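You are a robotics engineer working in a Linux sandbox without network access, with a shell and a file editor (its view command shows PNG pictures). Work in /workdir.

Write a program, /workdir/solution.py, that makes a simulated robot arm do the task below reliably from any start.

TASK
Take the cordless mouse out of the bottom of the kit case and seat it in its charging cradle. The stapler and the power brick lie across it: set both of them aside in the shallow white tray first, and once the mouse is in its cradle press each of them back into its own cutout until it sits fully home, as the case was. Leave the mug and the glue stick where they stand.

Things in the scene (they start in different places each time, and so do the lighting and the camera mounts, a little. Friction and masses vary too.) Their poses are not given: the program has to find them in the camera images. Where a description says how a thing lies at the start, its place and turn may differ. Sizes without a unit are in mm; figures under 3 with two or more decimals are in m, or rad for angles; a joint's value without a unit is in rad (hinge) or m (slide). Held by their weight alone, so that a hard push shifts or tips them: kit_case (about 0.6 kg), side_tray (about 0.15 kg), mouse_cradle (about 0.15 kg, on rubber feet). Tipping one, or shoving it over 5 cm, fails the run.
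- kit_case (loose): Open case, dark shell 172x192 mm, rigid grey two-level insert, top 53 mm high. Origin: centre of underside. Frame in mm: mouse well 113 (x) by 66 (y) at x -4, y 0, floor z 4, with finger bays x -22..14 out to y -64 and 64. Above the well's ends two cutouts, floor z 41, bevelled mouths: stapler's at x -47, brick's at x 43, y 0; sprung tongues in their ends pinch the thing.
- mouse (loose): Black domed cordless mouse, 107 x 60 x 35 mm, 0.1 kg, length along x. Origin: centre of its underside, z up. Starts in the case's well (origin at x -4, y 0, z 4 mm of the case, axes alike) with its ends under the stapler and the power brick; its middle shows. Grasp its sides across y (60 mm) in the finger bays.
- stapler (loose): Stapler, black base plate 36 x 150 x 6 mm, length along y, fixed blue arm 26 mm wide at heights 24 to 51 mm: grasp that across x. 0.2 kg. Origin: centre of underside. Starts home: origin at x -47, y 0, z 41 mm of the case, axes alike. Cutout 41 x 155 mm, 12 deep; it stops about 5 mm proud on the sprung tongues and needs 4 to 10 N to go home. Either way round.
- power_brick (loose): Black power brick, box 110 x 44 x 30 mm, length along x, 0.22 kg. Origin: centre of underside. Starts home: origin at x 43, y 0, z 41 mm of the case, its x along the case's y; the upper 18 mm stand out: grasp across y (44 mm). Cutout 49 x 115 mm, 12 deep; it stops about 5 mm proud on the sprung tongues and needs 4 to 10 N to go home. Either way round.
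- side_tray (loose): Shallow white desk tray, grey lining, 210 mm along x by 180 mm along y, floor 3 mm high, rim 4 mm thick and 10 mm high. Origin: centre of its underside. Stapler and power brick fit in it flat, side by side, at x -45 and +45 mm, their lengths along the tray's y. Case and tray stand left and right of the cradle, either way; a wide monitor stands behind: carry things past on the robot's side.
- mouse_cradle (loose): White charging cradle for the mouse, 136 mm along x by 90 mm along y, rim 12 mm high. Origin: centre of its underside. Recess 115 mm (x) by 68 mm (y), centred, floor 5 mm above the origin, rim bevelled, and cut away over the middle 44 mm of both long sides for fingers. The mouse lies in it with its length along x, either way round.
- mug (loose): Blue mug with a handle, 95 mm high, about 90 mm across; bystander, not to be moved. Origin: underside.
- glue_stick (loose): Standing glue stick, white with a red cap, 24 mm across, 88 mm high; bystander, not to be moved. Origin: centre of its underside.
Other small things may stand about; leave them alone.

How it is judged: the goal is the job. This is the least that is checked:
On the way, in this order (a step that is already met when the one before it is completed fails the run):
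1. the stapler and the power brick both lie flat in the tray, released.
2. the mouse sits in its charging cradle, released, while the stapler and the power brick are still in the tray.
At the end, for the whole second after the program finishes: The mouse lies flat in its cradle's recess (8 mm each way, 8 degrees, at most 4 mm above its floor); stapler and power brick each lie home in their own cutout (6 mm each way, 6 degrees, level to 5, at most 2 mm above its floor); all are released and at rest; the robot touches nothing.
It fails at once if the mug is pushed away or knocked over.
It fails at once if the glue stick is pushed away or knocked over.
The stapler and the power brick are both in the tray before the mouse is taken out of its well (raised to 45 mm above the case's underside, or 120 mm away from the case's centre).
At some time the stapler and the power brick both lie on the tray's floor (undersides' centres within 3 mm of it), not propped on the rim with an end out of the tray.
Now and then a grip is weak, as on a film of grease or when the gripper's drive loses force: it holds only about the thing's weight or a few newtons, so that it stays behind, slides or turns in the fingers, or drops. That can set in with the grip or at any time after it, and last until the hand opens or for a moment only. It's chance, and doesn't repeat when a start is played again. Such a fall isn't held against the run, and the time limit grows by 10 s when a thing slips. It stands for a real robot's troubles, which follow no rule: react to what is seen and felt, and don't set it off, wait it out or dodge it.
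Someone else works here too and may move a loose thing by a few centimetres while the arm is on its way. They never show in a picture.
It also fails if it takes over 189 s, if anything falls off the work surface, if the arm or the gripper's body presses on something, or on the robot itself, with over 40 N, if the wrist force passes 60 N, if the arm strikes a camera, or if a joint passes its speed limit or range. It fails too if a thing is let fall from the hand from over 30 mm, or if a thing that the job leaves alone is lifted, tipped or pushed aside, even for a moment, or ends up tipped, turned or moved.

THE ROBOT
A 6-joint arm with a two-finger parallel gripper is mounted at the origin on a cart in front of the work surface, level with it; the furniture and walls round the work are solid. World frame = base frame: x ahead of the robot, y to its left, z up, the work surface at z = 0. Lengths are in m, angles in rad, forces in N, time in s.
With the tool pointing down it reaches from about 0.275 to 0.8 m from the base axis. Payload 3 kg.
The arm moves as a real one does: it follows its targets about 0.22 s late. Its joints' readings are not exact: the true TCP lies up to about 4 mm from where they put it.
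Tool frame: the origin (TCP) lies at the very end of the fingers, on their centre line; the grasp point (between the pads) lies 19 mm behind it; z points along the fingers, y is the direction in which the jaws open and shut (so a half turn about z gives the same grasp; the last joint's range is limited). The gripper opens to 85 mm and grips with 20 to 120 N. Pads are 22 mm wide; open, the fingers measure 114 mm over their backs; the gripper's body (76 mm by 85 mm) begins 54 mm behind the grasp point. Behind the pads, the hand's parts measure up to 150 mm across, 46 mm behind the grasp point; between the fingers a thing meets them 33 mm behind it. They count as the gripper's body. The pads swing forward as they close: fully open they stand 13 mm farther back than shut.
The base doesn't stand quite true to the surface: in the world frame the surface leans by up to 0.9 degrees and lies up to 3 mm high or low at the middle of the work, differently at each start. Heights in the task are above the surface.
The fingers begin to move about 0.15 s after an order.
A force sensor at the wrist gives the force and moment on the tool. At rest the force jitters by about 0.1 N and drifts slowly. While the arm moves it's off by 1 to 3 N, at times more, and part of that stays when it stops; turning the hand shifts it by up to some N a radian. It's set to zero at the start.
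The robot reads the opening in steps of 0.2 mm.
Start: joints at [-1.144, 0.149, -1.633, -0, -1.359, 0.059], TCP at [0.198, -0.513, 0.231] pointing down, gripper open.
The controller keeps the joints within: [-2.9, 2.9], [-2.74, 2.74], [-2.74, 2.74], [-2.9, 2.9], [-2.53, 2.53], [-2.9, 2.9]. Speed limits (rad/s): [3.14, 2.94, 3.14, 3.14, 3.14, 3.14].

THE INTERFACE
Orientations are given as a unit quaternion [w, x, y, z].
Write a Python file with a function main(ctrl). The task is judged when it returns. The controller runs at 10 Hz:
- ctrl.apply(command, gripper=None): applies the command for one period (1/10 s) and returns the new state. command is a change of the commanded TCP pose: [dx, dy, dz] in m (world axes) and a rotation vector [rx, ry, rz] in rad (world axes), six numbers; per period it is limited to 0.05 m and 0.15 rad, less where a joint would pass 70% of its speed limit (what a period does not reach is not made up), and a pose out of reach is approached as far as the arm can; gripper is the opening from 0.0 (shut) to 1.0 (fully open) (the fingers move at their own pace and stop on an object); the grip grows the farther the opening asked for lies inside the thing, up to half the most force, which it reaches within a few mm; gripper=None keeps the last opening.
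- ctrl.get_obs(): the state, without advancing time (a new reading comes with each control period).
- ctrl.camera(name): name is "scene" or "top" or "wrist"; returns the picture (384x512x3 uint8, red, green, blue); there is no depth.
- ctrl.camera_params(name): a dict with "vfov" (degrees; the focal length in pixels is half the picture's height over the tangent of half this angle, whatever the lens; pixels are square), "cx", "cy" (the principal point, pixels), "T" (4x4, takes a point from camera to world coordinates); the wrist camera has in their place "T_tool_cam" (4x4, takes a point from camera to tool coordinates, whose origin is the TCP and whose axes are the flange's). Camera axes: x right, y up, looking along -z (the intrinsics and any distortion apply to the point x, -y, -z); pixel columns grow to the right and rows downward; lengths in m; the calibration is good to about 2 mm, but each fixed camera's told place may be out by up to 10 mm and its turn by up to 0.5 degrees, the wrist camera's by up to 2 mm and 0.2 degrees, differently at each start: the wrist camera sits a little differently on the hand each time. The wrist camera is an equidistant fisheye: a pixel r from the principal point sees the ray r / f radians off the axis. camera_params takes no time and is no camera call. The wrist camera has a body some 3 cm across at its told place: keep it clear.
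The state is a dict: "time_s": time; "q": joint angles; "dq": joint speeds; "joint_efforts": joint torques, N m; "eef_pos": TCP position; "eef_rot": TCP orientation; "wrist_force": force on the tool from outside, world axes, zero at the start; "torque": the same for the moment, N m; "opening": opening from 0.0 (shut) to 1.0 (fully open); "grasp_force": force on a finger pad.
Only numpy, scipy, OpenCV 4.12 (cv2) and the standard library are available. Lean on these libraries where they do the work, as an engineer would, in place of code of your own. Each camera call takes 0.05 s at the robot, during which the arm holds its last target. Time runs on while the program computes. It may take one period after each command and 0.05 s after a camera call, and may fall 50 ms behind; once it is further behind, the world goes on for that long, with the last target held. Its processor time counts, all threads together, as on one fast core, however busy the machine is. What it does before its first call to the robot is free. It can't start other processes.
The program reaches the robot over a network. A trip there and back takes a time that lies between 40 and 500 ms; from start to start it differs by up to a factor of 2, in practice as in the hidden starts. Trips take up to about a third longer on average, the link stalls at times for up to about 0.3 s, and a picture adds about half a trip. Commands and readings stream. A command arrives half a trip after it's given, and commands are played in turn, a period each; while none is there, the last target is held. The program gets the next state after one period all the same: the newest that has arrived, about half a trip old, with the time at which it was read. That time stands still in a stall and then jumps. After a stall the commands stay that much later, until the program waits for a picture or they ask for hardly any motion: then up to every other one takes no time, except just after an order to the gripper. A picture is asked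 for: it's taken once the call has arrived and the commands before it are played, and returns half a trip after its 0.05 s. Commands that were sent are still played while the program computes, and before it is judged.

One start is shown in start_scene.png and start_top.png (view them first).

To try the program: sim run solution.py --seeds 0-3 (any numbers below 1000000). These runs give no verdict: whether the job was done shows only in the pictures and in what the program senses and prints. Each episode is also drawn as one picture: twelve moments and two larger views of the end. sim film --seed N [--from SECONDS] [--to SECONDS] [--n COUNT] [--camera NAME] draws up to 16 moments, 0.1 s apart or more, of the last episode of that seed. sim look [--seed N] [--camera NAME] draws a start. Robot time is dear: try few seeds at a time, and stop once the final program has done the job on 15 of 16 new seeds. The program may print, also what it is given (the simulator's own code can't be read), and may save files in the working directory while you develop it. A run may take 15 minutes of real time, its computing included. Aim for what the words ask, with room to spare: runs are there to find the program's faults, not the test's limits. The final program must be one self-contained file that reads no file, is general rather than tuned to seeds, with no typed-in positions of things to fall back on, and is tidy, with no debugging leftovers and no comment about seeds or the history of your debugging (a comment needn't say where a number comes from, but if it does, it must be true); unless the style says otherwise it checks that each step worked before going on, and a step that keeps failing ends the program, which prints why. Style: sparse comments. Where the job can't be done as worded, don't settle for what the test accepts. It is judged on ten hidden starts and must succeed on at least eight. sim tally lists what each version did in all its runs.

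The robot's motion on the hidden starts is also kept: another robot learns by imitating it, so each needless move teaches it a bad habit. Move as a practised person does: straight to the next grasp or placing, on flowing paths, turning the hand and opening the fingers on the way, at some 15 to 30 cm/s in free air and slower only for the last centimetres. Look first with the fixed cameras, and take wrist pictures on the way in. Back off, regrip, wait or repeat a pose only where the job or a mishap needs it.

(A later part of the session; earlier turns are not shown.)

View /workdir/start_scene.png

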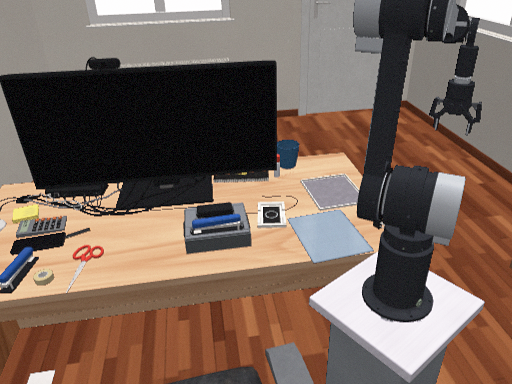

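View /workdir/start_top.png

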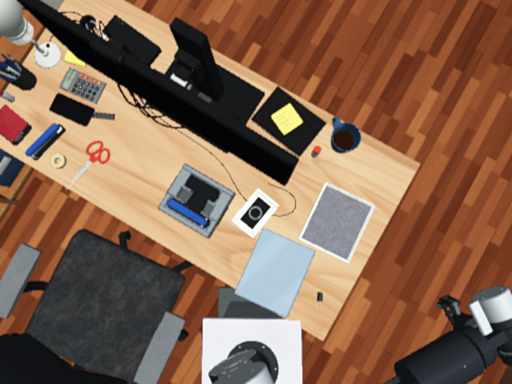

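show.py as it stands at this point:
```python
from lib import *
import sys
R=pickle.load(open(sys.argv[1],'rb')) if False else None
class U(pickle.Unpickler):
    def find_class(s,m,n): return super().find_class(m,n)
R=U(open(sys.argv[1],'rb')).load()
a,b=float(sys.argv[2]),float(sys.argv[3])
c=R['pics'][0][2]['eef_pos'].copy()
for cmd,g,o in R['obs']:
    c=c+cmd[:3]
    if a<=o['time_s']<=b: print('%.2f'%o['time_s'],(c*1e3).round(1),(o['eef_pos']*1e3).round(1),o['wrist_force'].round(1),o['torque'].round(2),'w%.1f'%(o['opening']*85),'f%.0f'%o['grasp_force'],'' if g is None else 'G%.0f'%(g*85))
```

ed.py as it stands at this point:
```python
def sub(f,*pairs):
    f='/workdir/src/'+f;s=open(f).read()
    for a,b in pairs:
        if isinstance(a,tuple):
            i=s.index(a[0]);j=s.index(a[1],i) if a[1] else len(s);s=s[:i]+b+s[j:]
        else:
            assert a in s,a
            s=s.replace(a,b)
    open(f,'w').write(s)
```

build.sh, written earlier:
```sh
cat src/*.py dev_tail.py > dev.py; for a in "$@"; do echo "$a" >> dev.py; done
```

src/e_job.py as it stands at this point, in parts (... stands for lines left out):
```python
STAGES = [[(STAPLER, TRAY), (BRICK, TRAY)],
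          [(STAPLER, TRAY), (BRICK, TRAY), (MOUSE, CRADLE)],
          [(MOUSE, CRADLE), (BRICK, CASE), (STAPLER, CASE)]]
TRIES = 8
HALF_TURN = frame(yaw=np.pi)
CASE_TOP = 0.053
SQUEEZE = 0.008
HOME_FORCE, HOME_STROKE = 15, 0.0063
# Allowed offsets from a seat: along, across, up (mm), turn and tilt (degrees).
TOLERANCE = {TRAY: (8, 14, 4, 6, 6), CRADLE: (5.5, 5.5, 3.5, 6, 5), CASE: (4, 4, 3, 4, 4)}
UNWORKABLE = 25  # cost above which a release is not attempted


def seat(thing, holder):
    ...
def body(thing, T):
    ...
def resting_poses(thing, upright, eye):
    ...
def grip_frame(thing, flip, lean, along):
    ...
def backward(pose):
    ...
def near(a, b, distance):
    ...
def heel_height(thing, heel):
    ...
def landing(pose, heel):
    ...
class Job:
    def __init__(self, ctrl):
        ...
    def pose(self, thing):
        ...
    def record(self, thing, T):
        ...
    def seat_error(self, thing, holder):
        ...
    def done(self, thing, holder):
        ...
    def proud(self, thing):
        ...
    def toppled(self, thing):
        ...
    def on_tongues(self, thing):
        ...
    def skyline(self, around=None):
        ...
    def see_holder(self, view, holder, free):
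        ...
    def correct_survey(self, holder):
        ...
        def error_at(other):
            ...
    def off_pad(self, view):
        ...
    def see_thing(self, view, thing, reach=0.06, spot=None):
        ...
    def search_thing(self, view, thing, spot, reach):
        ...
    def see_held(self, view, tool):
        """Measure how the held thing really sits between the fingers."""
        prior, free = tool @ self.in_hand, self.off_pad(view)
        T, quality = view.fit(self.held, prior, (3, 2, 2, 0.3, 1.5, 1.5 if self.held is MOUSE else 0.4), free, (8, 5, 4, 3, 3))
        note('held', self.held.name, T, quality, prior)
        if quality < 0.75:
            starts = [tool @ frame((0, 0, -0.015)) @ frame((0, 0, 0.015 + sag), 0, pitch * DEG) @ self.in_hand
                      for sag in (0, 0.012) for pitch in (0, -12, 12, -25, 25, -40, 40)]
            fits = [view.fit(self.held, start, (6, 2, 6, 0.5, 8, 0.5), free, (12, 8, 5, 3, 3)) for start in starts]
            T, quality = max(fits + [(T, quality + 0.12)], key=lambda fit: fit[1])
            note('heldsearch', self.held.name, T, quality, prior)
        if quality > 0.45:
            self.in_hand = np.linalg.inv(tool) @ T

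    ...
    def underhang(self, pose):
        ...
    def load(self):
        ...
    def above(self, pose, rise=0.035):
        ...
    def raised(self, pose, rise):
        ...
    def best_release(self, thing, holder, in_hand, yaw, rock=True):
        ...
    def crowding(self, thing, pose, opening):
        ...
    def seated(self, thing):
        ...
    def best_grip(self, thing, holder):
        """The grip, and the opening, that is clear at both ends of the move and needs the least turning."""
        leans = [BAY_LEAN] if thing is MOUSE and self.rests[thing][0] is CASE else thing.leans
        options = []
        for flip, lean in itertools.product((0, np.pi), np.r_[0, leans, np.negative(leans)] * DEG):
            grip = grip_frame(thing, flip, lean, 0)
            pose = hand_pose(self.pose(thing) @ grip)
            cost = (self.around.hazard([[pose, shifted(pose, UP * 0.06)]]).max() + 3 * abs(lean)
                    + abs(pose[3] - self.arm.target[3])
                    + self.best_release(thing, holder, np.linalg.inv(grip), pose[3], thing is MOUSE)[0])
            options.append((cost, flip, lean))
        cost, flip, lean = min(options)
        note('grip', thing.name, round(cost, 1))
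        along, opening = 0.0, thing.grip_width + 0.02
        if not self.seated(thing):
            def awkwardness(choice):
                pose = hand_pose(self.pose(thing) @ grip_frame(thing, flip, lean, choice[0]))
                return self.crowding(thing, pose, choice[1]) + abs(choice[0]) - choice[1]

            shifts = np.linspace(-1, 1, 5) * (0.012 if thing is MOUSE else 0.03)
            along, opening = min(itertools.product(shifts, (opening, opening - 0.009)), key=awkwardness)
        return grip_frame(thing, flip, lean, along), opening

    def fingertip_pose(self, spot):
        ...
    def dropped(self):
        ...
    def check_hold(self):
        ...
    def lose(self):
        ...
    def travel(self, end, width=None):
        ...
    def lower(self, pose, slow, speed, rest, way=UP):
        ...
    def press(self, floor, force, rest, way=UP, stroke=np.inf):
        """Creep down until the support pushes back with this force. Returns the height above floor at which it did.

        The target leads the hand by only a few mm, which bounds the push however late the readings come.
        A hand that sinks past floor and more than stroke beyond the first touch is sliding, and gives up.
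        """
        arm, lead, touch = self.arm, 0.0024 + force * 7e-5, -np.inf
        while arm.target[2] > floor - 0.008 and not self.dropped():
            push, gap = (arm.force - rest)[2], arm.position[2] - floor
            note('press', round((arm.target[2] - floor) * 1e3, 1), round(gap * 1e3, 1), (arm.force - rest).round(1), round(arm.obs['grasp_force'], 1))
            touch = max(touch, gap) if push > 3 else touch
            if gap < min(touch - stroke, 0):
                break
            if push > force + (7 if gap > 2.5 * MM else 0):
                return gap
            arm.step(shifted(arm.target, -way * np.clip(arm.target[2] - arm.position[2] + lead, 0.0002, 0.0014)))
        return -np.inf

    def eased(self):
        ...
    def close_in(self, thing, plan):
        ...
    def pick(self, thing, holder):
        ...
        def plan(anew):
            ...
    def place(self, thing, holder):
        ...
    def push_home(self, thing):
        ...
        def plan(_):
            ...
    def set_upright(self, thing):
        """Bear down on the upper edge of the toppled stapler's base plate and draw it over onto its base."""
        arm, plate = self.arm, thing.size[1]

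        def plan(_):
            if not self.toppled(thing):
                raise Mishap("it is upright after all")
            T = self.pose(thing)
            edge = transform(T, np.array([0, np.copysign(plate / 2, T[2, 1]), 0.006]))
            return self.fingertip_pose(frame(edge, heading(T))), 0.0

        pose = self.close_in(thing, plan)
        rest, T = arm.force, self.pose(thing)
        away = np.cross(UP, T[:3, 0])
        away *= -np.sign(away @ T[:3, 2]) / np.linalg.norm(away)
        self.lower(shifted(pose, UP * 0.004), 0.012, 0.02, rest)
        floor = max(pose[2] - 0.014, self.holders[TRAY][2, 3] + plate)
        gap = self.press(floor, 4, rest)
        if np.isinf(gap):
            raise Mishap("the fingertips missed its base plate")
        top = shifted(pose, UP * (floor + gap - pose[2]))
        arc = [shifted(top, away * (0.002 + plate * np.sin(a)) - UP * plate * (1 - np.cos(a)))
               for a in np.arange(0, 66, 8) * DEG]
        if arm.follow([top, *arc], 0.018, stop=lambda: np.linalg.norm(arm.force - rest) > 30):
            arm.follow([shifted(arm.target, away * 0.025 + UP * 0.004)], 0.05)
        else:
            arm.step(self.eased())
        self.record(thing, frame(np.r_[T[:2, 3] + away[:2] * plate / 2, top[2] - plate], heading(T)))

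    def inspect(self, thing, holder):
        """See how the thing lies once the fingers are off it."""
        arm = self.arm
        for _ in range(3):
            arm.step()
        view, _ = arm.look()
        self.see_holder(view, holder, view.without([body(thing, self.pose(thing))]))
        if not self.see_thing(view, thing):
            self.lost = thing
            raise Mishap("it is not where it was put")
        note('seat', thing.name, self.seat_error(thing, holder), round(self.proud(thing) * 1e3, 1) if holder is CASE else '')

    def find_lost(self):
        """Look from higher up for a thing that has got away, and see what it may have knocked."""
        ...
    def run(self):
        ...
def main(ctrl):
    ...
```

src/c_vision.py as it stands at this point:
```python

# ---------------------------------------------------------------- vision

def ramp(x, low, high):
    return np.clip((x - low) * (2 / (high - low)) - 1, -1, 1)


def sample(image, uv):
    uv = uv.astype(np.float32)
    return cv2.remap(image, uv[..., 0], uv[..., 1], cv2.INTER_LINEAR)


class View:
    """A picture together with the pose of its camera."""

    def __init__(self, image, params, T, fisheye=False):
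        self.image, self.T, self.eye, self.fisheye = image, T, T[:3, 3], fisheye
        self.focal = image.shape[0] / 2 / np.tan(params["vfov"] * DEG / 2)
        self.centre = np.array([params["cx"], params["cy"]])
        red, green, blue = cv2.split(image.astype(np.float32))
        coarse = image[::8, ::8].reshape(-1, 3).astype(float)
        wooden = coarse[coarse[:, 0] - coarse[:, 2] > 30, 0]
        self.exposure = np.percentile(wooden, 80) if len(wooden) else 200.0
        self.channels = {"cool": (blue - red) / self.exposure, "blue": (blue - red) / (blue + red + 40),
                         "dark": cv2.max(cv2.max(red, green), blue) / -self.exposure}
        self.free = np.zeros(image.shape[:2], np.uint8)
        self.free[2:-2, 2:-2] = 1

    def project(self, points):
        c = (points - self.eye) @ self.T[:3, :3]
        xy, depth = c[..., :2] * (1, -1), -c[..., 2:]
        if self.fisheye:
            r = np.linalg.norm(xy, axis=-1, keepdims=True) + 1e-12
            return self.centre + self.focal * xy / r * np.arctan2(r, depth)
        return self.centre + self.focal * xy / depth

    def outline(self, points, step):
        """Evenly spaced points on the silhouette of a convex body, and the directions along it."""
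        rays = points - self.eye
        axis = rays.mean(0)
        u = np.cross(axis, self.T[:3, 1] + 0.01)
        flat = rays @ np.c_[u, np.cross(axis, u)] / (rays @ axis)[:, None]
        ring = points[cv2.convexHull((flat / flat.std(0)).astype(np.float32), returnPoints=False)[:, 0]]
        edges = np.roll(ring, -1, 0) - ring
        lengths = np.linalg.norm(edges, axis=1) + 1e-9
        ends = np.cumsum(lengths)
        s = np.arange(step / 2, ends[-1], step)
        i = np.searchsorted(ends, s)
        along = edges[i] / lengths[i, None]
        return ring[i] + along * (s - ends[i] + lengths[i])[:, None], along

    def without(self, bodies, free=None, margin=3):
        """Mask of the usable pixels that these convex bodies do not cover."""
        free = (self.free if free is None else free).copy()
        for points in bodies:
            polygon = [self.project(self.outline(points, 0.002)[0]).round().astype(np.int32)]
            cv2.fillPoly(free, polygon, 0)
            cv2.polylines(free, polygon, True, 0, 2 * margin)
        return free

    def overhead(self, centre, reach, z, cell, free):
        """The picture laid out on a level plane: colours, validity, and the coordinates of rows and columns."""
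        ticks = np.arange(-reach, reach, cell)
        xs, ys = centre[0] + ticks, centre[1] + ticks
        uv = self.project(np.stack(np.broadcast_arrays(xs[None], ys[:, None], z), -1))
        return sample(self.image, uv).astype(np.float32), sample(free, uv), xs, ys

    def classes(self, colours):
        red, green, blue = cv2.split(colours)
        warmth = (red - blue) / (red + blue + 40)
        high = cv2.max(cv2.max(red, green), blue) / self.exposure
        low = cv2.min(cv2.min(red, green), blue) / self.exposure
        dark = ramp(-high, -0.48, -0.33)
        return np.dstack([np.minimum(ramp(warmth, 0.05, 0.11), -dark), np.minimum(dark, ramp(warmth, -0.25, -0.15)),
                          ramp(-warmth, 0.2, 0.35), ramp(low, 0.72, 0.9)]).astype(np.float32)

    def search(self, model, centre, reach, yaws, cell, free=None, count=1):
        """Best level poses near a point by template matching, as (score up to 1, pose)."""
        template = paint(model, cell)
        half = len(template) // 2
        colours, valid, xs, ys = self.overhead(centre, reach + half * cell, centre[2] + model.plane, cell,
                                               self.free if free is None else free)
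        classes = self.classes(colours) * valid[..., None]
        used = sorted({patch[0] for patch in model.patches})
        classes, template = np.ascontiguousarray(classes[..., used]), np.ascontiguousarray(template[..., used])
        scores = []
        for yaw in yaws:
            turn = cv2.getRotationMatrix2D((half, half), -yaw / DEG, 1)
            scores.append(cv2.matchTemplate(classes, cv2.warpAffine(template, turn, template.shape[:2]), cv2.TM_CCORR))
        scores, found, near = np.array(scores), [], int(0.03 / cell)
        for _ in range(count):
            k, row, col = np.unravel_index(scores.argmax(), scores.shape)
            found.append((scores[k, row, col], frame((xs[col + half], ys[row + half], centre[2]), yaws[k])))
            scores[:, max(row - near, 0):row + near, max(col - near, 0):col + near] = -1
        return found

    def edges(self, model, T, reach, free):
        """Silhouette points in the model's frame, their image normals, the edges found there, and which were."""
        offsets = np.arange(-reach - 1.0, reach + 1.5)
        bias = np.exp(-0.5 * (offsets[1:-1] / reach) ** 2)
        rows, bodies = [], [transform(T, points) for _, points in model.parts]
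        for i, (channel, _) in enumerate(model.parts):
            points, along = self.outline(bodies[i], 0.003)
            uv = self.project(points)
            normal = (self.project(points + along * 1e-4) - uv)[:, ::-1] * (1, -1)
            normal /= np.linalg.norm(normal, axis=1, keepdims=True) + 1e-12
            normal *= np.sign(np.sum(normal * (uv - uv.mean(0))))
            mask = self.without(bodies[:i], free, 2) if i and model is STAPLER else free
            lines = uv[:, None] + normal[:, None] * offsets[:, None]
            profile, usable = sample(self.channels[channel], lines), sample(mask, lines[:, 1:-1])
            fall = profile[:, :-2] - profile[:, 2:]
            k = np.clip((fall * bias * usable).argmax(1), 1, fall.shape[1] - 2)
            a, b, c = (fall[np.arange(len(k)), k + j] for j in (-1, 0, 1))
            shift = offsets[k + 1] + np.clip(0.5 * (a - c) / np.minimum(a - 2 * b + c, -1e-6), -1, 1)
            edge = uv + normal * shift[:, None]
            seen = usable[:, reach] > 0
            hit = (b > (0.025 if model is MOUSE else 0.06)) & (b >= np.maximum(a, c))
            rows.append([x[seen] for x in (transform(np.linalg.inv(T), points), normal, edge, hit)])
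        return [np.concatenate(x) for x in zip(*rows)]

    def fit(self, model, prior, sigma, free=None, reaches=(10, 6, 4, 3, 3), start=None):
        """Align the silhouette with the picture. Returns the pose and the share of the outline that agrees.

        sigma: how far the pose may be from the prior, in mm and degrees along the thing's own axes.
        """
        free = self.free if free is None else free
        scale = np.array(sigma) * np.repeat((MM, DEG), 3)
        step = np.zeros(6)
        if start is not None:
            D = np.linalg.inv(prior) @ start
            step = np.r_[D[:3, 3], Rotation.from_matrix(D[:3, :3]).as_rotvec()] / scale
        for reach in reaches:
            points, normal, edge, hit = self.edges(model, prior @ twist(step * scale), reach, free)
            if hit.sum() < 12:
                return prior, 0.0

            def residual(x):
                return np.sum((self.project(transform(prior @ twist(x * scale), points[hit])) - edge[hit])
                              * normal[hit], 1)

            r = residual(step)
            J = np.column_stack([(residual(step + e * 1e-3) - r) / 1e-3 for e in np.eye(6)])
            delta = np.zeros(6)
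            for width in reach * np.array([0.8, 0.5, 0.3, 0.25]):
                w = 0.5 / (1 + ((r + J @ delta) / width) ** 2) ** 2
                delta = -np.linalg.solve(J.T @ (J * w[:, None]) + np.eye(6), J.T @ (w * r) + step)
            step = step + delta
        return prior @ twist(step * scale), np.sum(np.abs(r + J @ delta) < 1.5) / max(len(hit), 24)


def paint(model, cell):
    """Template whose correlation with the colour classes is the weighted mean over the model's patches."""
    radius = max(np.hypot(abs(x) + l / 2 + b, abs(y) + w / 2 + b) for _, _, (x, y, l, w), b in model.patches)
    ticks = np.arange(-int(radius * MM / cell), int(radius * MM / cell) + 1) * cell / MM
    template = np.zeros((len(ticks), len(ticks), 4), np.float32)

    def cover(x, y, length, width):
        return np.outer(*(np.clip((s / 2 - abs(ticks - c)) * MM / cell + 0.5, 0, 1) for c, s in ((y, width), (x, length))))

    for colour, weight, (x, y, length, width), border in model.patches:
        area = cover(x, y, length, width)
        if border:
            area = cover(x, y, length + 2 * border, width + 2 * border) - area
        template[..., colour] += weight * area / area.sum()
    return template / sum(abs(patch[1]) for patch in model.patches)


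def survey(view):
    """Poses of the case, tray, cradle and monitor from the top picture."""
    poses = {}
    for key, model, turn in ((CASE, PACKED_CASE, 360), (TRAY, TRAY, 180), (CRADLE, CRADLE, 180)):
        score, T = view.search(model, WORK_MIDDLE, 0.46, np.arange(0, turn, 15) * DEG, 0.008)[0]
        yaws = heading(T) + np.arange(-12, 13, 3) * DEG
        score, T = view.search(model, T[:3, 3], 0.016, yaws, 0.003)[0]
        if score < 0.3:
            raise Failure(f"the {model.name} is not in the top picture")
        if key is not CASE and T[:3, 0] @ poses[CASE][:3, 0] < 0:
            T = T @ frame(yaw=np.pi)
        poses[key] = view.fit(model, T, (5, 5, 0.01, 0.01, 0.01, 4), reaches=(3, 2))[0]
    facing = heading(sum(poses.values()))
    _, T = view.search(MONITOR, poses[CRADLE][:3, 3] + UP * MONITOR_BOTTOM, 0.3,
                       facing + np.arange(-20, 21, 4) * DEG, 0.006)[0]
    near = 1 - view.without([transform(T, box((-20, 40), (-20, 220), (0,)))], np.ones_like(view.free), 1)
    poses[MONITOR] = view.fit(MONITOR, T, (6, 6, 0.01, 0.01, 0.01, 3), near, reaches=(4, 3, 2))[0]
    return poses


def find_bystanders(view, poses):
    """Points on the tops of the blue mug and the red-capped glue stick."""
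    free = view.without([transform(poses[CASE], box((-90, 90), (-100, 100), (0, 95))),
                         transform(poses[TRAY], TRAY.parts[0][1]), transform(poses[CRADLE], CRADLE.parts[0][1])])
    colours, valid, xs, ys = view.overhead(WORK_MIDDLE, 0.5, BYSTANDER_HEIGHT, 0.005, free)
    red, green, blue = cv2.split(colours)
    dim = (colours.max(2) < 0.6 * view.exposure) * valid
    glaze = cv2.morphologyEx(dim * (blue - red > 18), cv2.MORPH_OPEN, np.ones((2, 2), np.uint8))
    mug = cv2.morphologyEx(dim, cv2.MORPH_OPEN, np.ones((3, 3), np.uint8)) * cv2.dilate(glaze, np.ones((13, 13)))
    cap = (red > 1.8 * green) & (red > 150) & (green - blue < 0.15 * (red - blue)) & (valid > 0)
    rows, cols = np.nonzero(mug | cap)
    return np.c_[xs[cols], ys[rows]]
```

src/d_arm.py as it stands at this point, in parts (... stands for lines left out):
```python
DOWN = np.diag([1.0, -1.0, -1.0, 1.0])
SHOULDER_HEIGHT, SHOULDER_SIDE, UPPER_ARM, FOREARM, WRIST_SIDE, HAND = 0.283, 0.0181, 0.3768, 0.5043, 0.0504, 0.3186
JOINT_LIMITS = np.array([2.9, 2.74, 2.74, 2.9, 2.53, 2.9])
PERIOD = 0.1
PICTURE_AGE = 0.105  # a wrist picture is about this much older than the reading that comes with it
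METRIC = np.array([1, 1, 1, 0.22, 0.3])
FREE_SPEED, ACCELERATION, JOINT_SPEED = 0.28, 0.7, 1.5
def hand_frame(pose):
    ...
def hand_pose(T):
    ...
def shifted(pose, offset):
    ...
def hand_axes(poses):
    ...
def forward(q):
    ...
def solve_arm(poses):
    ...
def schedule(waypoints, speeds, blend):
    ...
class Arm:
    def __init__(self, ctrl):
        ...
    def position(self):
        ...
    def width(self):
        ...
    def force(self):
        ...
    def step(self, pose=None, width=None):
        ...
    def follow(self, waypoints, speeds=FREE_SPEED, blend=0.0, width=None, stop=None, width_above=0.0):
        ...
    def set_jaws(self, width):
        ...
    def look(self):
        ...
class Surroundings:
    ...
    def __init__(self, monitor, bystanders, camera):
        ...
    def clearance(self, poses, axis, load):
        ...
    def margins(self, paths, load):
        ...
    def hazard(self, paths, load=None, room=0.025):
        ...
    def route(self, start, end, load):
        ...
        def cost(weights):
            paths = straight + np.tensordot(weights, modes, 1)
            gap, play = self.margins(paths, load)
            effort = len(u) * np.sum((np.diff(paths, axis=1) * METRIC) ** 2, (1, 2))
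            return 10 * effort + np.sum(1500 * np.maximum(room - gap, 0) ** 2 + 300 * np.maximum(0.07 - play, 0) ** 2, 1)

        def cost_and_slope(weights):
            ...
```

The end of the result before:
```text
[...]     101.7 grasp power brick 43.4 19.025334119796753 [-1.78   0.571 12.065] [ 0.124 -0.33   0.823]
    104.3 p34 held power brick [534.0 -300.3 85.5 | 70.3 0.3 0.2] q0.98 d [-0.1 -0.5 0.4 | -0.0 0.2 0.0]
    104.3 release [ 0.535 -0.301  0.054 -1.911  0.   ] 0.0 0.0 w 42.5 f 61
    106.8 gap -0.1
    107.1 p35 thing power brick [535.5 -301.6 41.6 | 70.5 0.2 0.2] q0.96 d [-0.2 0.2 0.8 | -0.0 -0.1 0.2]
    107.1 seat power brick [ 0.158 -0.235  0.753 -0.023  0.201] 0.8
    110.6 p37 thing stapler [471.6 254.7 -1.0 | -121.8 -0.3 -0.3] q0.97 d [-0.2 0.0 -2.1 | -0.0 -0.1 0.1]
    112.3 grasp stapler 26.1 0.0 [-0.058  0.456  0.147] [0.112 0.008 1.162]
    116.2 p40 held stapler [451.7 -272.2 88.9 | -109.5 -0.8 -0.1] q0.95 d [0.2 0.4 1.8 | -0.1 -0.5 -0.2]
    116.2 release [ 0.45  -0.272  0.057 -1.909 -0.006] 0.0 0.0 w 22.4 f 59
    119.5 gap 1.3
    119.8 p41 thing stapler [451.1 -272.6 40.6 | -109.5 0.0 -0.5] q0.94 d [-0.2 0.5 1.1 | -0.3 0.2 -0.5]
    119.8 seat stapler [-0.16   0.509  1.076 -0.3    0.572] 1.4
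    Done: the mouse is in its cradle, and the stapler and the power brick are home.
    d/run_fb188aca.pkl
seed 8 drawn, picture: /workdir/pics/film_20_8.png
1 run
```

```bash
cd /workdir; cp d/run_fb188aca.pkl d/topple4.pkl; python3 show.py d/topple4.pkl 29.3 31.5 | cut -c1-110;python3 show.py d/topple4.pkl 41 45 | cut -c1-110
```

View /workdir/pics/film_20_8.png

```text
29.32 [435.1 -85.9  47.9] [435.1 -86.4  50. ] [-0.3  0.7  0. ] [0.   0.01 0.01] w0.0 f0 
29.42 [435.1 -85.9  47.4] [435.2 -86.4  49.5] [-0.3  0.6 -0.1] [-0.01 -0.01  0.02] w0.0 f0 
29.52 [435.1 -85.9  46.9] [435.1 -86.4  49. ] [-0.3  0.5 -0.2] [-0.01  0.    0.01] w0.0 f0 
29.62 [435.1 -85.9  46.4] [435.1 -86.4  48.6] [-0.3  0.5  0.1] [-0.01 -0.    0.  ] w0.0 f0 
29.72 [435.1 -85.9  45.9] [435.1 -86.4  48.1] [-0.2  0.7  0.2] [ 0.   -0.    0.02] w0.0 f0 
29.81 [435.1 -85.9  45.5] [435.1 -86.4  47.6] [-0.3  0.5  0.1] [-0.   -0.01  0.02] w0.0 f0 
29.92 [435.1 -85.9  45. ] [435.1 -86.4  47.1] [-0.4  0.7  0.1] [0.01 0.   0.  ] w0.0 f0 
30.02 [435.1 -85.9  44.5] [435.1 -86.4  46.6] [-0.2  0.3  0.4] [ 0.   -0.01  0.01] w0.0 f0 
30.12 [435.1 -85.9  44. ] [435.2 -86.4  46.2] [-0.3  0.6  0.3] [-0.   -0.    0.02] w0.0 f0 
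30.22 [435.1 -85.9  43.6] [435.2 -86.4  45.7] [-0.2  0.5  0.2] [-0. -0. -0.] w0.0 f0 
30.32 [435.1 -85.9  43.1] [435.1 -86.4  45.2] [-0.4  0.5  0.3] [0.01 0.   0.02] w0.0 f0 
30.42 [435.1 -85.9  42.6] [435.1 -86.4  44.8] [-0.3  0.6  0.2] [0.01 0.01 0.  ] w0.0 f0 
30.52 [435.1 -85.9  42.1] [435.1 -86.4  44.3] [-0.2  0.8 -0.1] [-0.01 -0.02  0.02] w0.0 f0 
30.62 [435.1 -85.9  41.7] [435.1 -86.4  43.8] [-0.   0.7  0.2] [ 0.   -0.01  0.01] w0.0 f0 
30.72 [435.1 -85.9  41.2] [435.1 -86.4  43.3] [0.1 0.6 0. ] [0.   0.01 0.01] w0.0 f0 
30.82 [435.1 -85.9  40.7] [435.1 -86.4  42.8] [-0.1  0.7 -0.2] [ 0.   -0.01  0.01] w0.0 f0 
30.92 [435.1 -85.9  40.2] [435.2 -86.2  42.3] [-0.1  0.6  0. ] [0.   0.   0.01] w0.0 f0 
31.02 [435.1 -85.9  39.7] [435.1 -86.   41.8] [-0.3  0.4 -0.3] [-0.01 -0.    0.01] w0.0 f0 
31.12 [435.1 -85.9  39.2] [435.1 -86.   41.3] [-0.2  0.7  0.2] [-0.01 -0.    0.01] w0.0 f0 
31.22 [435.1 -85.9  38.7] [435.2 -86.   40.9] [-0.2  0.7 -0. ] [-0.   -0.01  0.01] w0.0 f0 
31.32 [435.1 -85.9  38.2] [435.2 -86.   40.3] [-0.2  0.3 -0. ] [-0.01 -0.01  0.01] w0.0 f0 
31.42 [435.1 -85.9  37.7] [435.3 -86.   40. ] [-0.7 -0.3  4.7] [-0.13  0.08 -0.01] w-0.0 f2 
41.02 [437.1 -86.3  41. ] [437.2 -86.8  43.2] [-0.   0.5 -0. ] [-0.02 -0.    0.01] w0.0 f0 
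41.12 [437.1 -86.3  40.5] [437.2 -86.4  42.7] [-0.3  0.7  0.1] [-0.01 -0.    0.01] w0.0 f0 
41.23 [437.1 -86.3  40.1] [437.2 -86.4  42.3] [-0.1  0.7 -0.1] [-0.01 -0.01  0.01] w0.0 f0 
41.33 [437.1 -86.3  39.7] [437.2 -86.4  41.9] [-0.3  0.6  0.1] [-0.   -0.01  0.02] w0.0 f0 
41.42 [437.1 -86.3  39.3] [437.2 -86.4  41.5] [-0.5  0.7 -0.3] [-0.    0.02  0.01] w0.0 f0 
41.52 [437.1 -86.3  38.9] [437.2 -86.4  41. ] [-0.1  0.7 -0.1] [-0.   -0.01  0.02] w0.0 f0 
41.62 [437.1 -86.3  38.4] [437.2 -86.4  40.6] [-0.3  0.8 -0.1] [-0.    0.01 -0.  ] w0.0 f0 
41.73 [437.1 -86.3  38. ] [437.3 -86.4  40.3] [0.  0.5 0.7] [-0.05 -0.08  0.01] w0.0 f0 
41.83 [437.1 -86.3  37.6] [437.5 -86.5  40. ] [-0.5 -0.1  4.1] [-0.16  0.01  0.01] w0.0 f2 
41.92 [437.1 -86.3  37.4] [437.6 -86.5  39.8] [-1.3 -1.   9.8] [-0.31  0.14 -0.  ] w-0.0 f5 
42.02 [437.1 -86.3  38.3] [437.7 -86.5  39.7] [-2.2 -1.5 14.9] [-0.45  0.31 -0.  ] w-0.0 f7 
42.12 [437.4 -86.5  39.7] [437.7 -86.6  39.6] [-3.3 -2.3 19.8] [-0.59  0.48 -0.  ] w-0.0 f10 
42.23 [438.6 -87.6  39.9] [437.8 -86.6  39.6] [-3.9 -2.7 22.9] [-0.68  0.58 -0.01] w-0.0 f11 
42.32 [439.9 -88.8  39.8] [437.8 -86.6  39.6] [-3.7 -2.6 22.6] [-0.67  0.59  0.  ] w-0.0 f11 
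42.42 [441.3 -90.   39.6] [437.8 -86.6  39.6] [-3.7 -2.7 22.7] [-0.68  0.57 -0.  ] w-0.0 f11 
42.52 [442.6 -91.1  39.5] [437.8 -86.9  39.6] [ 0.9  3.3 21.7] [ 0.55 -0.34  0.03] w-0.0 f11 
42.62 [443.9 -92.3  39.1] [438.  -87.2  39.5] [ 2.7  6.6 24.2] [ 1.11 -0.69  0.04] w-0.0 f12 
42.73 [445.2 -93.4  38.7] [439.3 -88.2  39.5] [ 1.2  4.6 24.9] [ 0.81 -0.32  0.04] w-0.0 f12 
42.83 [446.5 -94.6  38.3] [440.6 -89.4  39.5] [ 0.6  4.  25.2] [ 0.66 -0.32  0.03] w-0.0 f12 
42.92 [447.8 -95.7  37.7] [442.  -90.7  39.3] [ 1.6  3.4 24.2] [ 0.5  -0.4   0.03] w-0.0 f12 
43.02 [449.1 -96.8  37. ] [443.4 -91.9  39.1] [ 2.3  3.  24.4] [ 0.37 -0.57  0.04] w-0.0 f12 
43.12 [450.3 -97.9  36.3] [444.7 -93.1  38.9] [ 3.5  2.  23.7] [ 0.25 -0.8   0.04] w-0.0 f12 
43.22 [451.5 -98.9  35.5] [445.8 -94.2  38.5] [ 4.5  1.5 23.4] [ 0.17 -1.04  0.03] w0.0 f12 
43.33 [ 452.7 -100.    34.6] [447.4 -95.4  38. ] [ 5.4 -0.2 21.5] [-0.16 -1.09  0.03] w0.0 f11 
43.42 [ 453.8 -101.    33.6] [448.9 -96.7  37.3] [ 6.3 -0.7 19.8] [-0.23 -1.33  0.04] w0.0 f10 
43.52 [ 454.9 -101.9   32.6] [449.8 -97.7  36.3] [ 5.2  0.1 11.4] [-0.09 -1.08  0.05] w0.0 f6 
43.62 [ 456.  -102.9   31.5] [448.3 -98.4  33.6] [1.1 0.9 2.7] [ 0.02 -0.31  0.02] w0.0 f1 
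43.72 [ 457.  -103.7   30.3] [448.1 -99.1  32. ] [0.3 1.3 1.1] [ 0.08 -0.12  0.02] w0.0 f0 
43.83 [ 457.9 -104.6   29. ] [ 450.4 -100.4   31.9] [-0.8  0.8  0. ] [ 0.   -0.    0.01] w0.0 f0 
43.92 [ 458.9 -105.4   27.8] [ 453.1 -101.7   31.9] [-0.8  0.7  0.4] [0.02 0.01 0.02] w0.0 f0 
44.01 [ 459.7 -106.1   26.3] [ 454.8 -102.6   31.4] [-0.5  1.2  0.1] [0.03 0.01 0.01] w0.0 f0 
44.12 [ 460.5 -106.9   24.9] [ 456.4 -103.7   30.4] [-0.3  1.   0.4] [0.01 0.02 0.02] w0.0 f0 
44.23 [ 461.3 -107.5   23.5] [ 457.7 -104.6   29.3] [ 0.1  1.  -0.4] [0.01 0.   0.02] w0.0 f0 
44.33 [ 462.  -108.1   21.9] [ 458.7 -105.4   28.1] [0.1 0.8 0.1] [ 0.01 -0.    0.01] w0.0 f0 
44.42 [ 462.6 -108.7   20.4] [ 459.6 -106.2   26.7] [-0.3  0.9 -0.2] [0.   0.   0.02] w0.0 f0 
44.52 [ 463.  -109.    19.7] [ 460.7 -106.9   25.4] [ 0.2  0.8 -0.2] [-0.01 -0.02  0.  ] w-0.0 f0 
44.62 [ 465.2 -111.    20.1] [ 461.3 -107.6   23.9] [0.3 0.8 0.1] [0.   0.   0.01] w0.0 f0 
44.73 [ 468.8 -114.1   20.9] [ 462.  -108.2   22.4] [0.2 0.7 0.4] [ 0.   -0.01  0.  ] w0.0 f0 
44.83 [ 472.4 -117.2   21.7] [ 462.5 -108.7   21.2] [-0.5  1.1  0.2] [ 0.01 -0.    0.01] w0.0 f0 
44.92 [ 475.9 -120.4   22.4] [ 463.6 -109.6   20.8] [-0.8  1.1  0.2] [0.01 0.01 0.  ] w0.0 f0
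```

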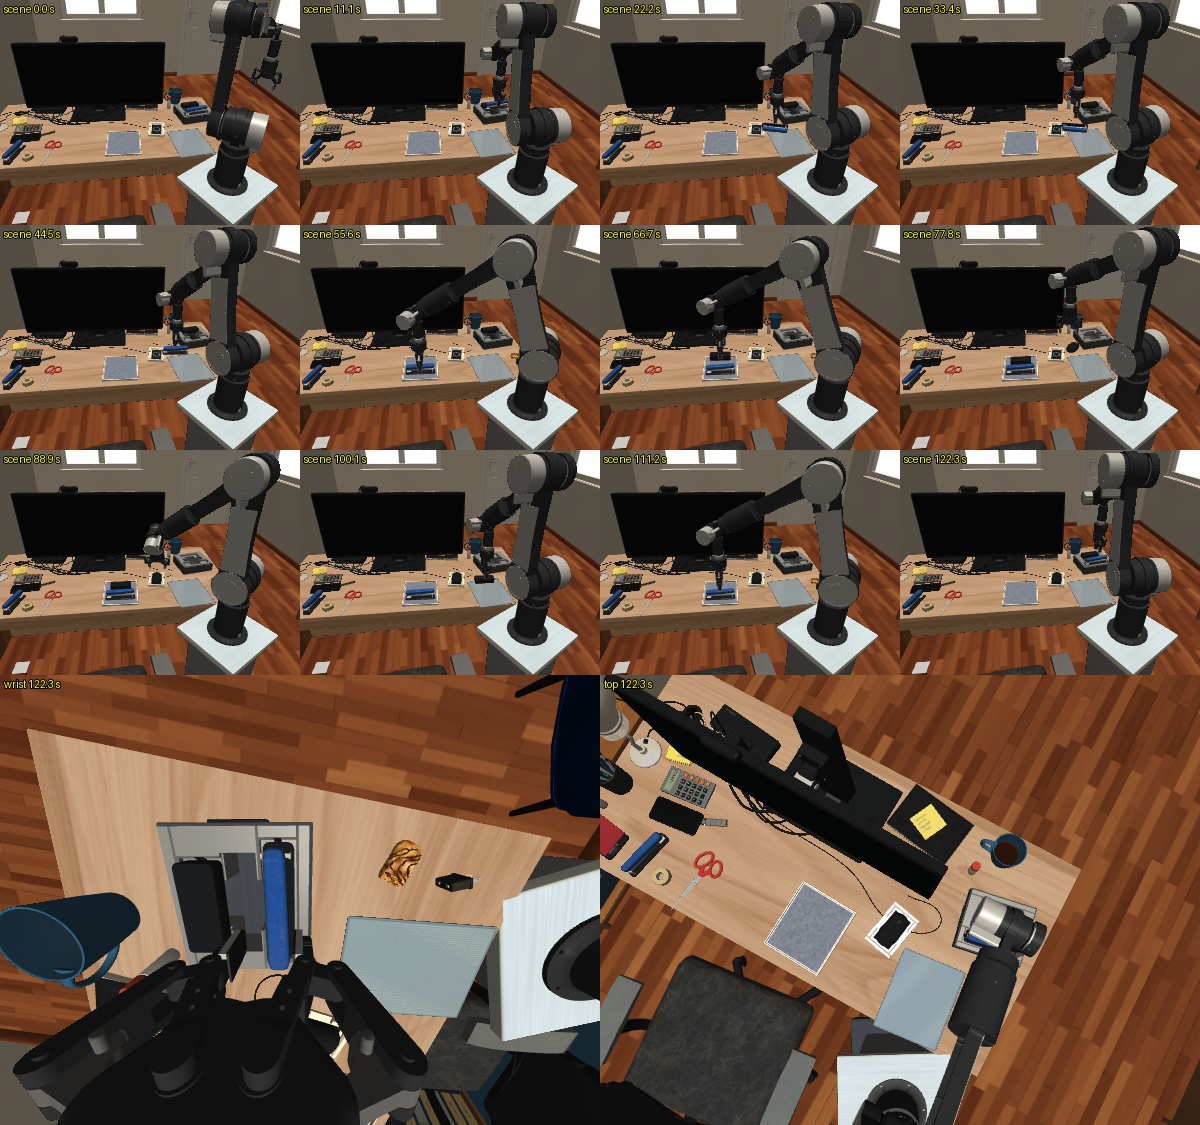

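```bash
cd /workdir; python3 - <<'E'
from ed import sub
sub('e_job.py',
("UP * (floor + gap - pose[2]))","UP * (floor + gap + 0.0006 - pose[2]))"),
("np.linalg.norm(arm.force - rest) > 30","np.linalg.norm(arm.force - rest) > 35"),
)
import pickle,numpy as np,cv2
R=pickle.load(open('d/run_9f02fee7.pkl','rb'))
t=np.array([o['time_s'] for _,_,o in R['obs']]);p=np.array([o['eef_pos'] for _,_,o in R['obs']]);w=np.array([o['opening'] for _,_,o in R['obs']])
k=np.r_[True,np.diff(t)>0.02];t,p,w=t[k],p[k],w[k]
v=np.linalg.norm(np.diff(p,axis=0),axis=1)/np.diff(t)
im=np.full((640,1900,3),255,np.uint8)
for s in range(0,63,2): cv2.line(im,(s*30,0),(s*30,640),(225,)*3);cv2.putText(im,str(s),(s*30,635),0,.4,(0,0,0))
for y in(0,.1,.2,.3): cv2.line(im,(0,int(310-y*900)),(1900,int(310-y*900)),(200,)*3)
def pl(x,y,c):cv2.polylines(im,[np.c_[x*30,y].astype(np.int32)],False,c,1,cv2.LINE_AA)
pl(t[1:],310-v*900,(0,0,200));pl(t,620-p[:,2]*1200,(200,0,0));pl(t,620-w*100,(0,150,0))
cv2.imwrite('m.png',im);print((np.diff(t)[v<0.004]).sum(),t[-1])
E
```

View /workdir/m.png

```text
8.533500000000004 60.3667
```

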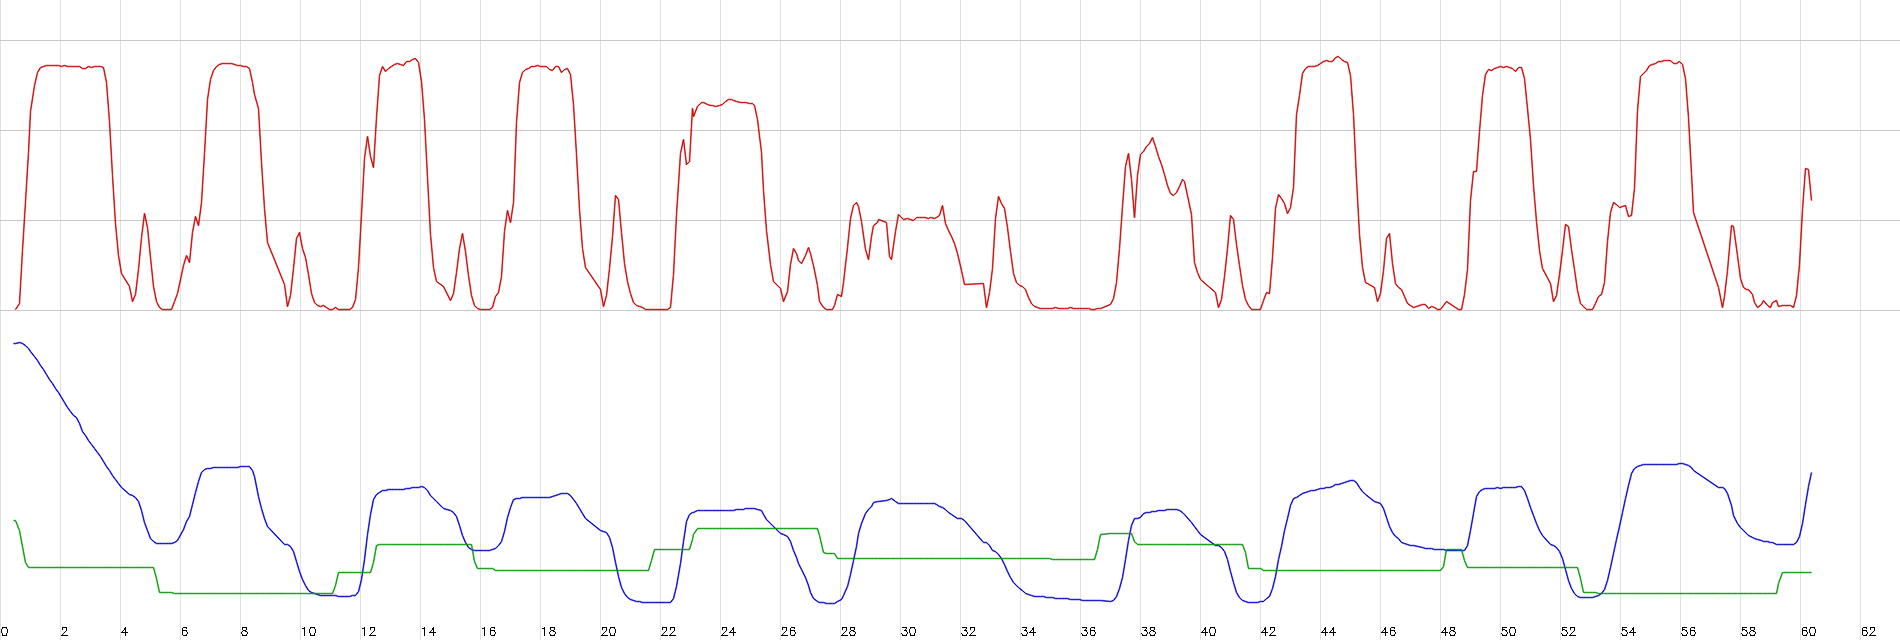

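```bash
cd /workdir; python3 - <<'E'
from ed import sub
sub('c_vision.py',
("reaches=(10, 6, 4, 3, 3), start=None):","reaches=(10, 6, 4, 3, 3)):"),
('''        if start is not None:
            D = np.linalg.inv(prior) @ start
            step = np.r_[D[:3, 3], Rotation.from_matrix(D[:3, :3]).as_rotvec()] / scale
''',''),
('''        return np.outer(*(np.clip((s / 2 - abs(ticks - c)) * MM / cell + 0.5, 0, 1) for c, s in ((y, width), (x, length))))''',
'''        return np.outer(*(np.clip((size / 2 - abs(ticks - middle)) * MM / cell + 0.5, 0, 1)
                          for middle, size in ((y, width), (x, length))))'''),
("        score, T = view.search(model, WORK_MIDDLE,","        _, T = view.search(model, WORK_MIDDLE,"),
)
sub('d_arm.py',
('''            return 10 * effort + np.sum(1500 * np.maximum(room - gap, 0) ** 2 + 300 * np.maximum(0.07 - play, 0) ** 2, 1)''',
'''            risk = 1500 * np.maximum(room - gap, 0) ** 2 + 300 * np.maximum(0.07 - play, 0) ** 2
            return 10 * effort + risk.sum(1)'''),
)
sub('e_job.py',
('''        T, quality = view.fit(self.held, prior, (3, 2, 2, 0.3, 1.5, 1.5 if self.held is MOUSE else 0.4), free, (8, 5, 4, 3, 3))''',
'''        sigma = (3, 2, 2, 0.3, 1.5, 1.5 if self.held is MOUSE else 0.4)
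        T, quality = view.fit(self.held, prior, sigma, free, (8, 5, 4, 3, 3))'''),
('''        cost, flip, lean = min(options)
        note('grip', thing.name, round(cost, 1))''','''        _, flip, lean = min(options)
        note('grip', thing.name, round(_, 1))'''),
)
E
cat src/*.py | grep -v "note(" > solution.py; awk 'length>120{print FILENAME": "FNR": "length}' solution.py; python3 -m pyflakes solution.py 2>&1 | head; python3 - <<'E'
import ast,re
s=open('/workdir/solution.py').read();t=ast.parse(s)
from collections import Counter
c=Counter(re.findall(r'[A-Za-z_]\w*',s))
for n in ast.walk(t):
    if isinstance(n,(ast.FunctionDef,ast.ClassDef)) and c[n.name]<2: print('unused',n.name)
    if isinstance(n,ast.Name) and isinstance(n.ctx,ast.Store) and c[n.id]<2: print('unused',n.id)
    if isinstance(n,ast.Attribute) and isinstance(n.ctx,ast.Store) and c[n.attr]<2: print('unused',n.attr)
    if isinstance(n,ast.FunctionDef):
        L={m.id for m in ast.walk(n) if isinstance(m,ast.Name) and isinstance(m.ctx,ast.Load)}
        S={m.id for m in ast.walk(n) if isinstance(m,ast.Name) and isinstance(m.ctx,ast.Store)}|{a.arg for a in n.args.args}
        if S-L-{'_','self'}: print(n.name,S-L-{'_','self'})
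E
wc -l solution.py; grep -n '#' solution.py
```

```text
unused main
1168 solution.py
28:# ---------------------------------------------------------------- geometry
99:# ---------------------------------------------------------------- models
108:    parts: list     # (channel, points): convex parts, higher in that channel than their surroundings
109:    plane: float    # height at which the patches are matched
110:    patches: list   # (colour class, weight, (x, y, length, width) in mm, border in mm or 0 for the inside)
114:    leans: tuple = ()  # degrees by which the hand may lean along the thing when gripping it
154:BAY_LEAN = 9  # degrees of lean that the finger bays leave room for
157:WORK_MIDDLE = np.array([0.53, 0.0, 0.0])  # middle of the arm's reach
179:# ---------------------------------------------------------------- vision
377:# ---------------------------------------------------------------- arm
378:# A hand pose is (x, y, z, yaw, lean). The jaw axis stays level; yaw is the bearing of the camera's side,
379:# and a positive lean tips the fingers toward that side.
385:PICTURE_AGE = 0.105  # a wrist picture is about this much older than the reading that comes with it
535:        # Spheres (x, y, z, radius) round the hand in the tool frame, and round the wrist motor along its axis.
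582:        # Three sine modes for each of x and y, and one for the timing of the turn.
609:# ---------------------------------------------------------------- the job
619:# Allowed offsets from a seat: along, across, up (mm), turn and tilt (degrees).
621:UNWORKABLE = 25  # cost above which a release is not attempted
685:    # -- what is where
806:    # -- planning
896:    # -- moving
964:    # -- steps
1010:        # The pads swing forward as they tighten, so the squeeze comes as the lift begins.
1011:        # The elbow lags the shoulder at lift-off, which a small lead outward makes up for.
```

```bash
cd /workdir; python3 - <<'E'
from ed import sub
sub('e_job.py',
('''            raise Mishap("it is not where it was put")
''','''            raise Mishap("it is not where it was put")
        along, across, up, _, lean = self.seat_error(thing, holder)
        print(f"{thing.name} in the {holder.name}: {np.hypot(along, across):.1f} mm off, {up:.1f} mm high, "
              f"tilted {lean:.1f} degrees")
'''))
E
cat src/*.py | grep -v "note(" > solution.py; sim run solution.py --seeds 100-103
```

```text
seed 100: ran (60.24 s, 0.59 s of it while the program computed)
  peaks (forces smoothed over 0.04 s; joint_speed as a share of its limit): {'wrist_N': 32.76, 'joint_speed': 0.37}
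  printed:
    stapler in the tray: 1.2 mm off, 1.1 mm high, tilted 0.7 degrees
    power brick in the tray: 0.7 mm off, 0.5 mm high, tilted 0.2 degrees
    mouse in the cradle: 1.1 mm off, 0.1 mm high, tilted 0.9 degrees
    power brick in the kit case: 0.6 mm off, 0.8 mm high, tilted 0.2 degrees
    stapler in the kit case: 1.2 mm off, 1.1 mm high, tilted 1.0 degrees
    stapler in the kit case: 1.4 mm off, 0.2 mm high, tilted 1.1 degrees
    Done: the mouse is in its cradle, and the stapler and the power brick are home.
seed 101: ran (58.44 s, 0.68 s of it while the program computed)
  peaks (forces smoothed over 0.04 s; joint_speed as a share of its limit): {'wrist_N': 17.25, 'joint_speed': 0.43}
  printed:
    stapler in the tray: 0.1 mm off, 0.0 mm high, tilted 0.5 degrees
    power brick in the tray: 0.4 mm off, 0.7 mm high, tilted 0.1 degrees
    mouse in the cradle: 1.0 mm off, 0.0 mm high, tilted 0.4 degrees
    power brick in the kit case: 0.3 mm off, 1.9 mm high, tilted 0.4 degrees
    stapler in the kit case: 0.2 mm off, 0.0 mm high, tilted 1.0 degrees
    Done: the mouse is in its cradle, and the stapler and the power brick are home.
seed 102: ran (64.28 s, 0.49 s of it while the program computed)
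  peaks (forces smoothed over 0.04 s; joint_speed as a share of its limit): {'wrist_N': 32.74, 'joint_speed': 0.35}; upsets: ['side_tray was moved 26 mm at 7.6 s']
  printed:
    stapler in the tray: 0.8 mm off, 0.0 mm high, tilted 0.2 degrees
    power brick in the tray: 1.0 mm off, 0.0 mm high, tilted 0.2 degrees
    mouse in the cradle: 0.4 mm off, 0.0 mm high, tilted 0.4 degrees
    power brick in the kit case: 0.6 mm off, 2.9 mm high, tilted 1.3 degrees
    power brick in the kit case: 0.8 mm off, 0.7 mm high, tilted 0.8 degrees
    stapler in the kit case: 0.9 mm off, 0.7 mm high, tilted 0.6 degrees
    Done: the mouse is in its cradle, and the stapler and the power brick are home.
seed 103: ran (64.0 s, 0.46 s of it while the program computed)
  peaks (forces smoothed over 0.04 s; joint_speed as a share of its limit): {'wrist_N': 36.92, 'joint_speed': 0.32}; upsets: ['side_tray was moved 18 mm at 8.5 s']
  printed:
    stapler in the tray: 0.9 mm off, 0.0 mm high, tilted 0.3 degrees
    power brick in the tray: 0.2 mm off, 0.5 mm high, tilted 0.4 degrees
    mouse in the cradle: 2.5 mm off, 0.6 mm high, tilted 0.5 degrees
    power brick in the kit case: 0.4 mm off, 1.3 mm high, tilted 0.5 degrees
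    stapler in the kit case: 0.5 mm off, 0.0 mm high, tilted 0.9 degrees
    Done: the mouse is in its cradle, and the stapler and the power brick are home.
seed 100 drawn, picture: /workdir/pics/film_24_100.png
seed 101 drawn, picture: /workdir/pics/film_24_101.png
seed 102 drawn, picture: /workdir/pics/film_24_102.png
seed 103 drawn, picture: /workdir/pics/film_24_103.png
4 run
```

```bash
cd /workdir; sed -i 's/HOME_FORCE, HOME_STROKE = 15, 0.0063/HOME_FORCE, HOME_STROKE = 20, 0.0063/; s/0.0024 + force \* 7e-5/0.0024 + force * 5.5e-5/' src/e_job.py; sh build.sh VERBOSE=True; sim run dev.py --seeds 100,101 2>&1 | grep -v ' grip \| home \| holder ' | awk '$1+0>40 || /seed|peaks|Done/'
```

```text
seed 100: ran (57.22 s, 0.59 s of it while the program computed)
  peaks (forces smoothed over 0.04 s; joint_speed as a share of its limit): {'wrist_N': 37.25, 'joint_speed': 0.37}
    41.1 p14 held power brick [570.8 -248.7 81.4 | -135.5 -0.4 -0.1] q0.90 d [0.7 -0.2 -1.5 | 0.1 -0.0 0.0]
    41.1 release [ 0.577 -0.246  0.056 -2.365 -0.117] 0.0 0.0 w 42.3 f 63
    42.4 press 3.0 11.5 [-0.2  0.3  0.1] 62.6
    42.5 press 2.8 9.0 [-0.2  0.4  0.1] 62.6
    42.6 press 2.6 6.9 [ 0.1  0.  -0.3] 62.6
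    42.7 press 2.4 5.2 [-1.6  0.1  6.4] 63.3
    42.8 press 1.7 4.7 [-1.8  1.   7.8] 63.4
    42.9 press 1.2 4.3 [-1.9  0.2  4.9] 63.2
    43.0 press 0.8 3.3 [-0.4 -0.5  4.2] 63.1
    43.1 press -0.2 2.4 [ 0.1 -0.6  3.4] 63.1
    43.2 press -1.1 1.7 [-0.2 -1.3  3.5] 63.1
    43.3 press -1.8 0.9 [-0.2 -0.9  3.9] 63.1
    43.4 press -2.6 0.7 [-3.8 -0.4 15.6] 64.4
    43.5 press -2.8 0.7 [-4.2  0.6 15.7] 64.5
    43.6 press -3.0 0.7 [-6.1  3.1 29.7] 66.0
    43.7 gap 0.7
    44.0 p15 thing power brick [575.6 -248.0 40.9 | -135.6 -0.5 -0.1] q0.96 d [0.5 -0.1 0.8 | -0.2 -0.1 -0.1]
    44.0 seat power brick [ 0.499 -0.119  0.839 -0.186  0.131] 0.9
    47.4 p16 thing stapler [565.1 259.1 0.4 | -110.4 -0.5 -0.7] q0.94 d [-0.5 0.0 -1.2 | -0.1 0.1 0.0]
    48.6 grasp stapler 23.3 10.81361755573198 [-1.445 -0.605  4.603] [0.152 0.298 1.339]
    52.4 p17 held stapler [509.0 -183.8 92.5 | -135.1 -0.4 -0.2] q0.93 d [0.6 -0.3 0.7 | 0.1 0.1 -0.2]
    52.4 release [ 0.513 -0.18   0.06  -2.366 -0.235] 0.0 0.0 w 22.2 f 59
    53.5 press 3.0 11.1 [-0.4  0.   0.2] 58.8
    53.6 press 2.8 8.7 [-0.4 -0.1  0.4] 58.8
    53.7 press 2.6 6.8 [-1.3  0.1  5.4] 59.4
    53.8 press 2.4 5.5 [-2.3 -1.2  7.6] 59.6
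    53.9 press 2.0 4.3 [-0.2 -1.4  2.5] 59.1
    54.0 press 0.8 3.6 [ 0.6 -1.   3.1] 59.1
    54.0 press 0.1 3.5 [ 0.7 -0.8  3. ] 59.1
    54.2 press -0.1 3.0 [-1.9  0.7 10.5] 60.2
    54.3 press -0.5 3.0 [-4.9  0.5 21. ] 61.6
    54.4 press -0.7 2.9 [-6.9  0.2 28.8] 62.6
    54.5 gap 2.9
    54.8 p18 thing stapler [511.1 -181.8 39.9 | -135.6 -0.6 -0.6] q0.87 d [-0.2 0.4 0.7 | 0.0 -0.4 -0.7]
    54.8 seat stapler [-0.249  0.446  0.706  0.012  0.836] 1.3
    Done: the mouse is in its cradle, and the stapler and the power brick are home.
seed 101: ran (58.04 s, 0.53 s of it while the program computed)
  peaks (forces smoothed over 0.04 s; joint_speed as a share of its limit): {'wrist_N': 35.81, 'joint_speed': 0.41}
    42.3 p14 held power brick [531.4 226.0 82.0 | -116.2 -0.1 -0.1] q1.00 d [-0.9 0.4 -0.9 | 0.1 0.2 -0.0]
    42.3 release [ 0.532  0.229  0.049  1.11  -0.004] 0.0 0.0 w 42.3 f 62
    43.3 press 3.0 9.5 [-0.1 -0.2 -0.1] 62.0
    43.4 press 2.8 7.3 [0.3 1.1 2.9] 62.3
    43.5 press 2.6 6.1 [-0.6 -0.2  8.3] 63.0
    43.6 press 2.4 5.2 [ 0.1 -0.4  4.8] 62.5
    43.7 press 1.7 4.1 [ 0.9 -0.2  4.1] 62.5
    43.8 press 0.6 3.5 [1.1 0.8 4.1] 62.5
    43.9 press -0.0 3.0 [0.9 1.  4.5] 62.5
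    44.0 press -0.5 2.2 [-1.6  0.7 11.8] 63.3
    44.1 press -1.3 2.1 [-2.8  0.6 18.3] 64.0
    44.2 press -1.5 2.1 [-4.1  0.1 19.4] 64.2
    44.3 press -1.7 2.1 [-7.9 -0.7 35. ] 66.0
    44.4 gap 2.1
    44.7 p15 thing power brick [533.3 229.9 37.2 | -116.3 0.1 0.4] q0.94 d [-0.1 -0.2 1.9 | -0.0 0.1 0.4]
    44.7 seat power brick [-0.065 -0.217  1.857 -0.043  0.434] 2.0
    47.9 p16 thing stapler [433.1 -279.2 -1.5 | -122.6 0.1 0.8] q0.95 d [0.7 -0.2 0.1 | -0.0 0.1 -0.1]
    49.1 grasp stapler 23.6 9.739846419543028 [-0.535 -0.764  4.625] [ 0.254 -0.539  1.267]
    53.0 p17 held stapler [452.1 267.3 88.1 | -116.2 -0.4 -0.0] q0.90 d [-0.4 0.5 0.8 | 0.1 -0.5 0.1]
    53.0 release [0.452 0.269 0.054 1.107 0.007] 0.0 0.01 w 22.4 f 59
    54.2 press 3.0 8.9 [ 0.2 -0.2 -1. ] 58.8
    54.3 press 2.8 6.7 [-0.2 -0.4 -0.3] 58.8
    54.4 press 2.6 5.2 [0.4 0.7 2.1] 59.0
    54.5 press 1.7 4.5 [0.4 0.9 3.9] 59.3
    54.6 press 1.0 4.2 [0.2 0.5 6.7] 59.6
    54.7 press 0.7 3.6 [0.2 0.1 6.8] 59.6
    54.8 press 0.1 2.7 [1.1 0.6 3. ] 59.2
    54.9 press -0.8 1.5 [1.4 0.6 3.2] 59.3
    55.0 press -2.0 1.0 [0.9 0.8 3.5] 59.2
    55.1 press -2.5 0.4 [0.7 0.5 3.2] 59.2
    55.2 press -3.1 -0.2 [-4.4  3.  18.1] 61.4
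    55.3 press -3.7 -0.3 [-4.9  2.8 20.1] 61.6
    55.4 gap -0.3
    55.7 p18 thing stapler [452.3 269.8 35.6 | -116.4 -0.5 0.8] q0.91 d [-0.2 -0.1 0.0 | -0.0 -0.5 0.8]
    55.7 seat stapler [-0.202 -0.104  0.02  -0.045  0.984] 0.7
    Done: the mouse is in its cradle, and the stapler and the power brick are home.
seed 100 drawn, picture: /workdir/pics/film_26_100.png
seed 101 drawn, picture: /workdir/pics/film_26_101.png
```

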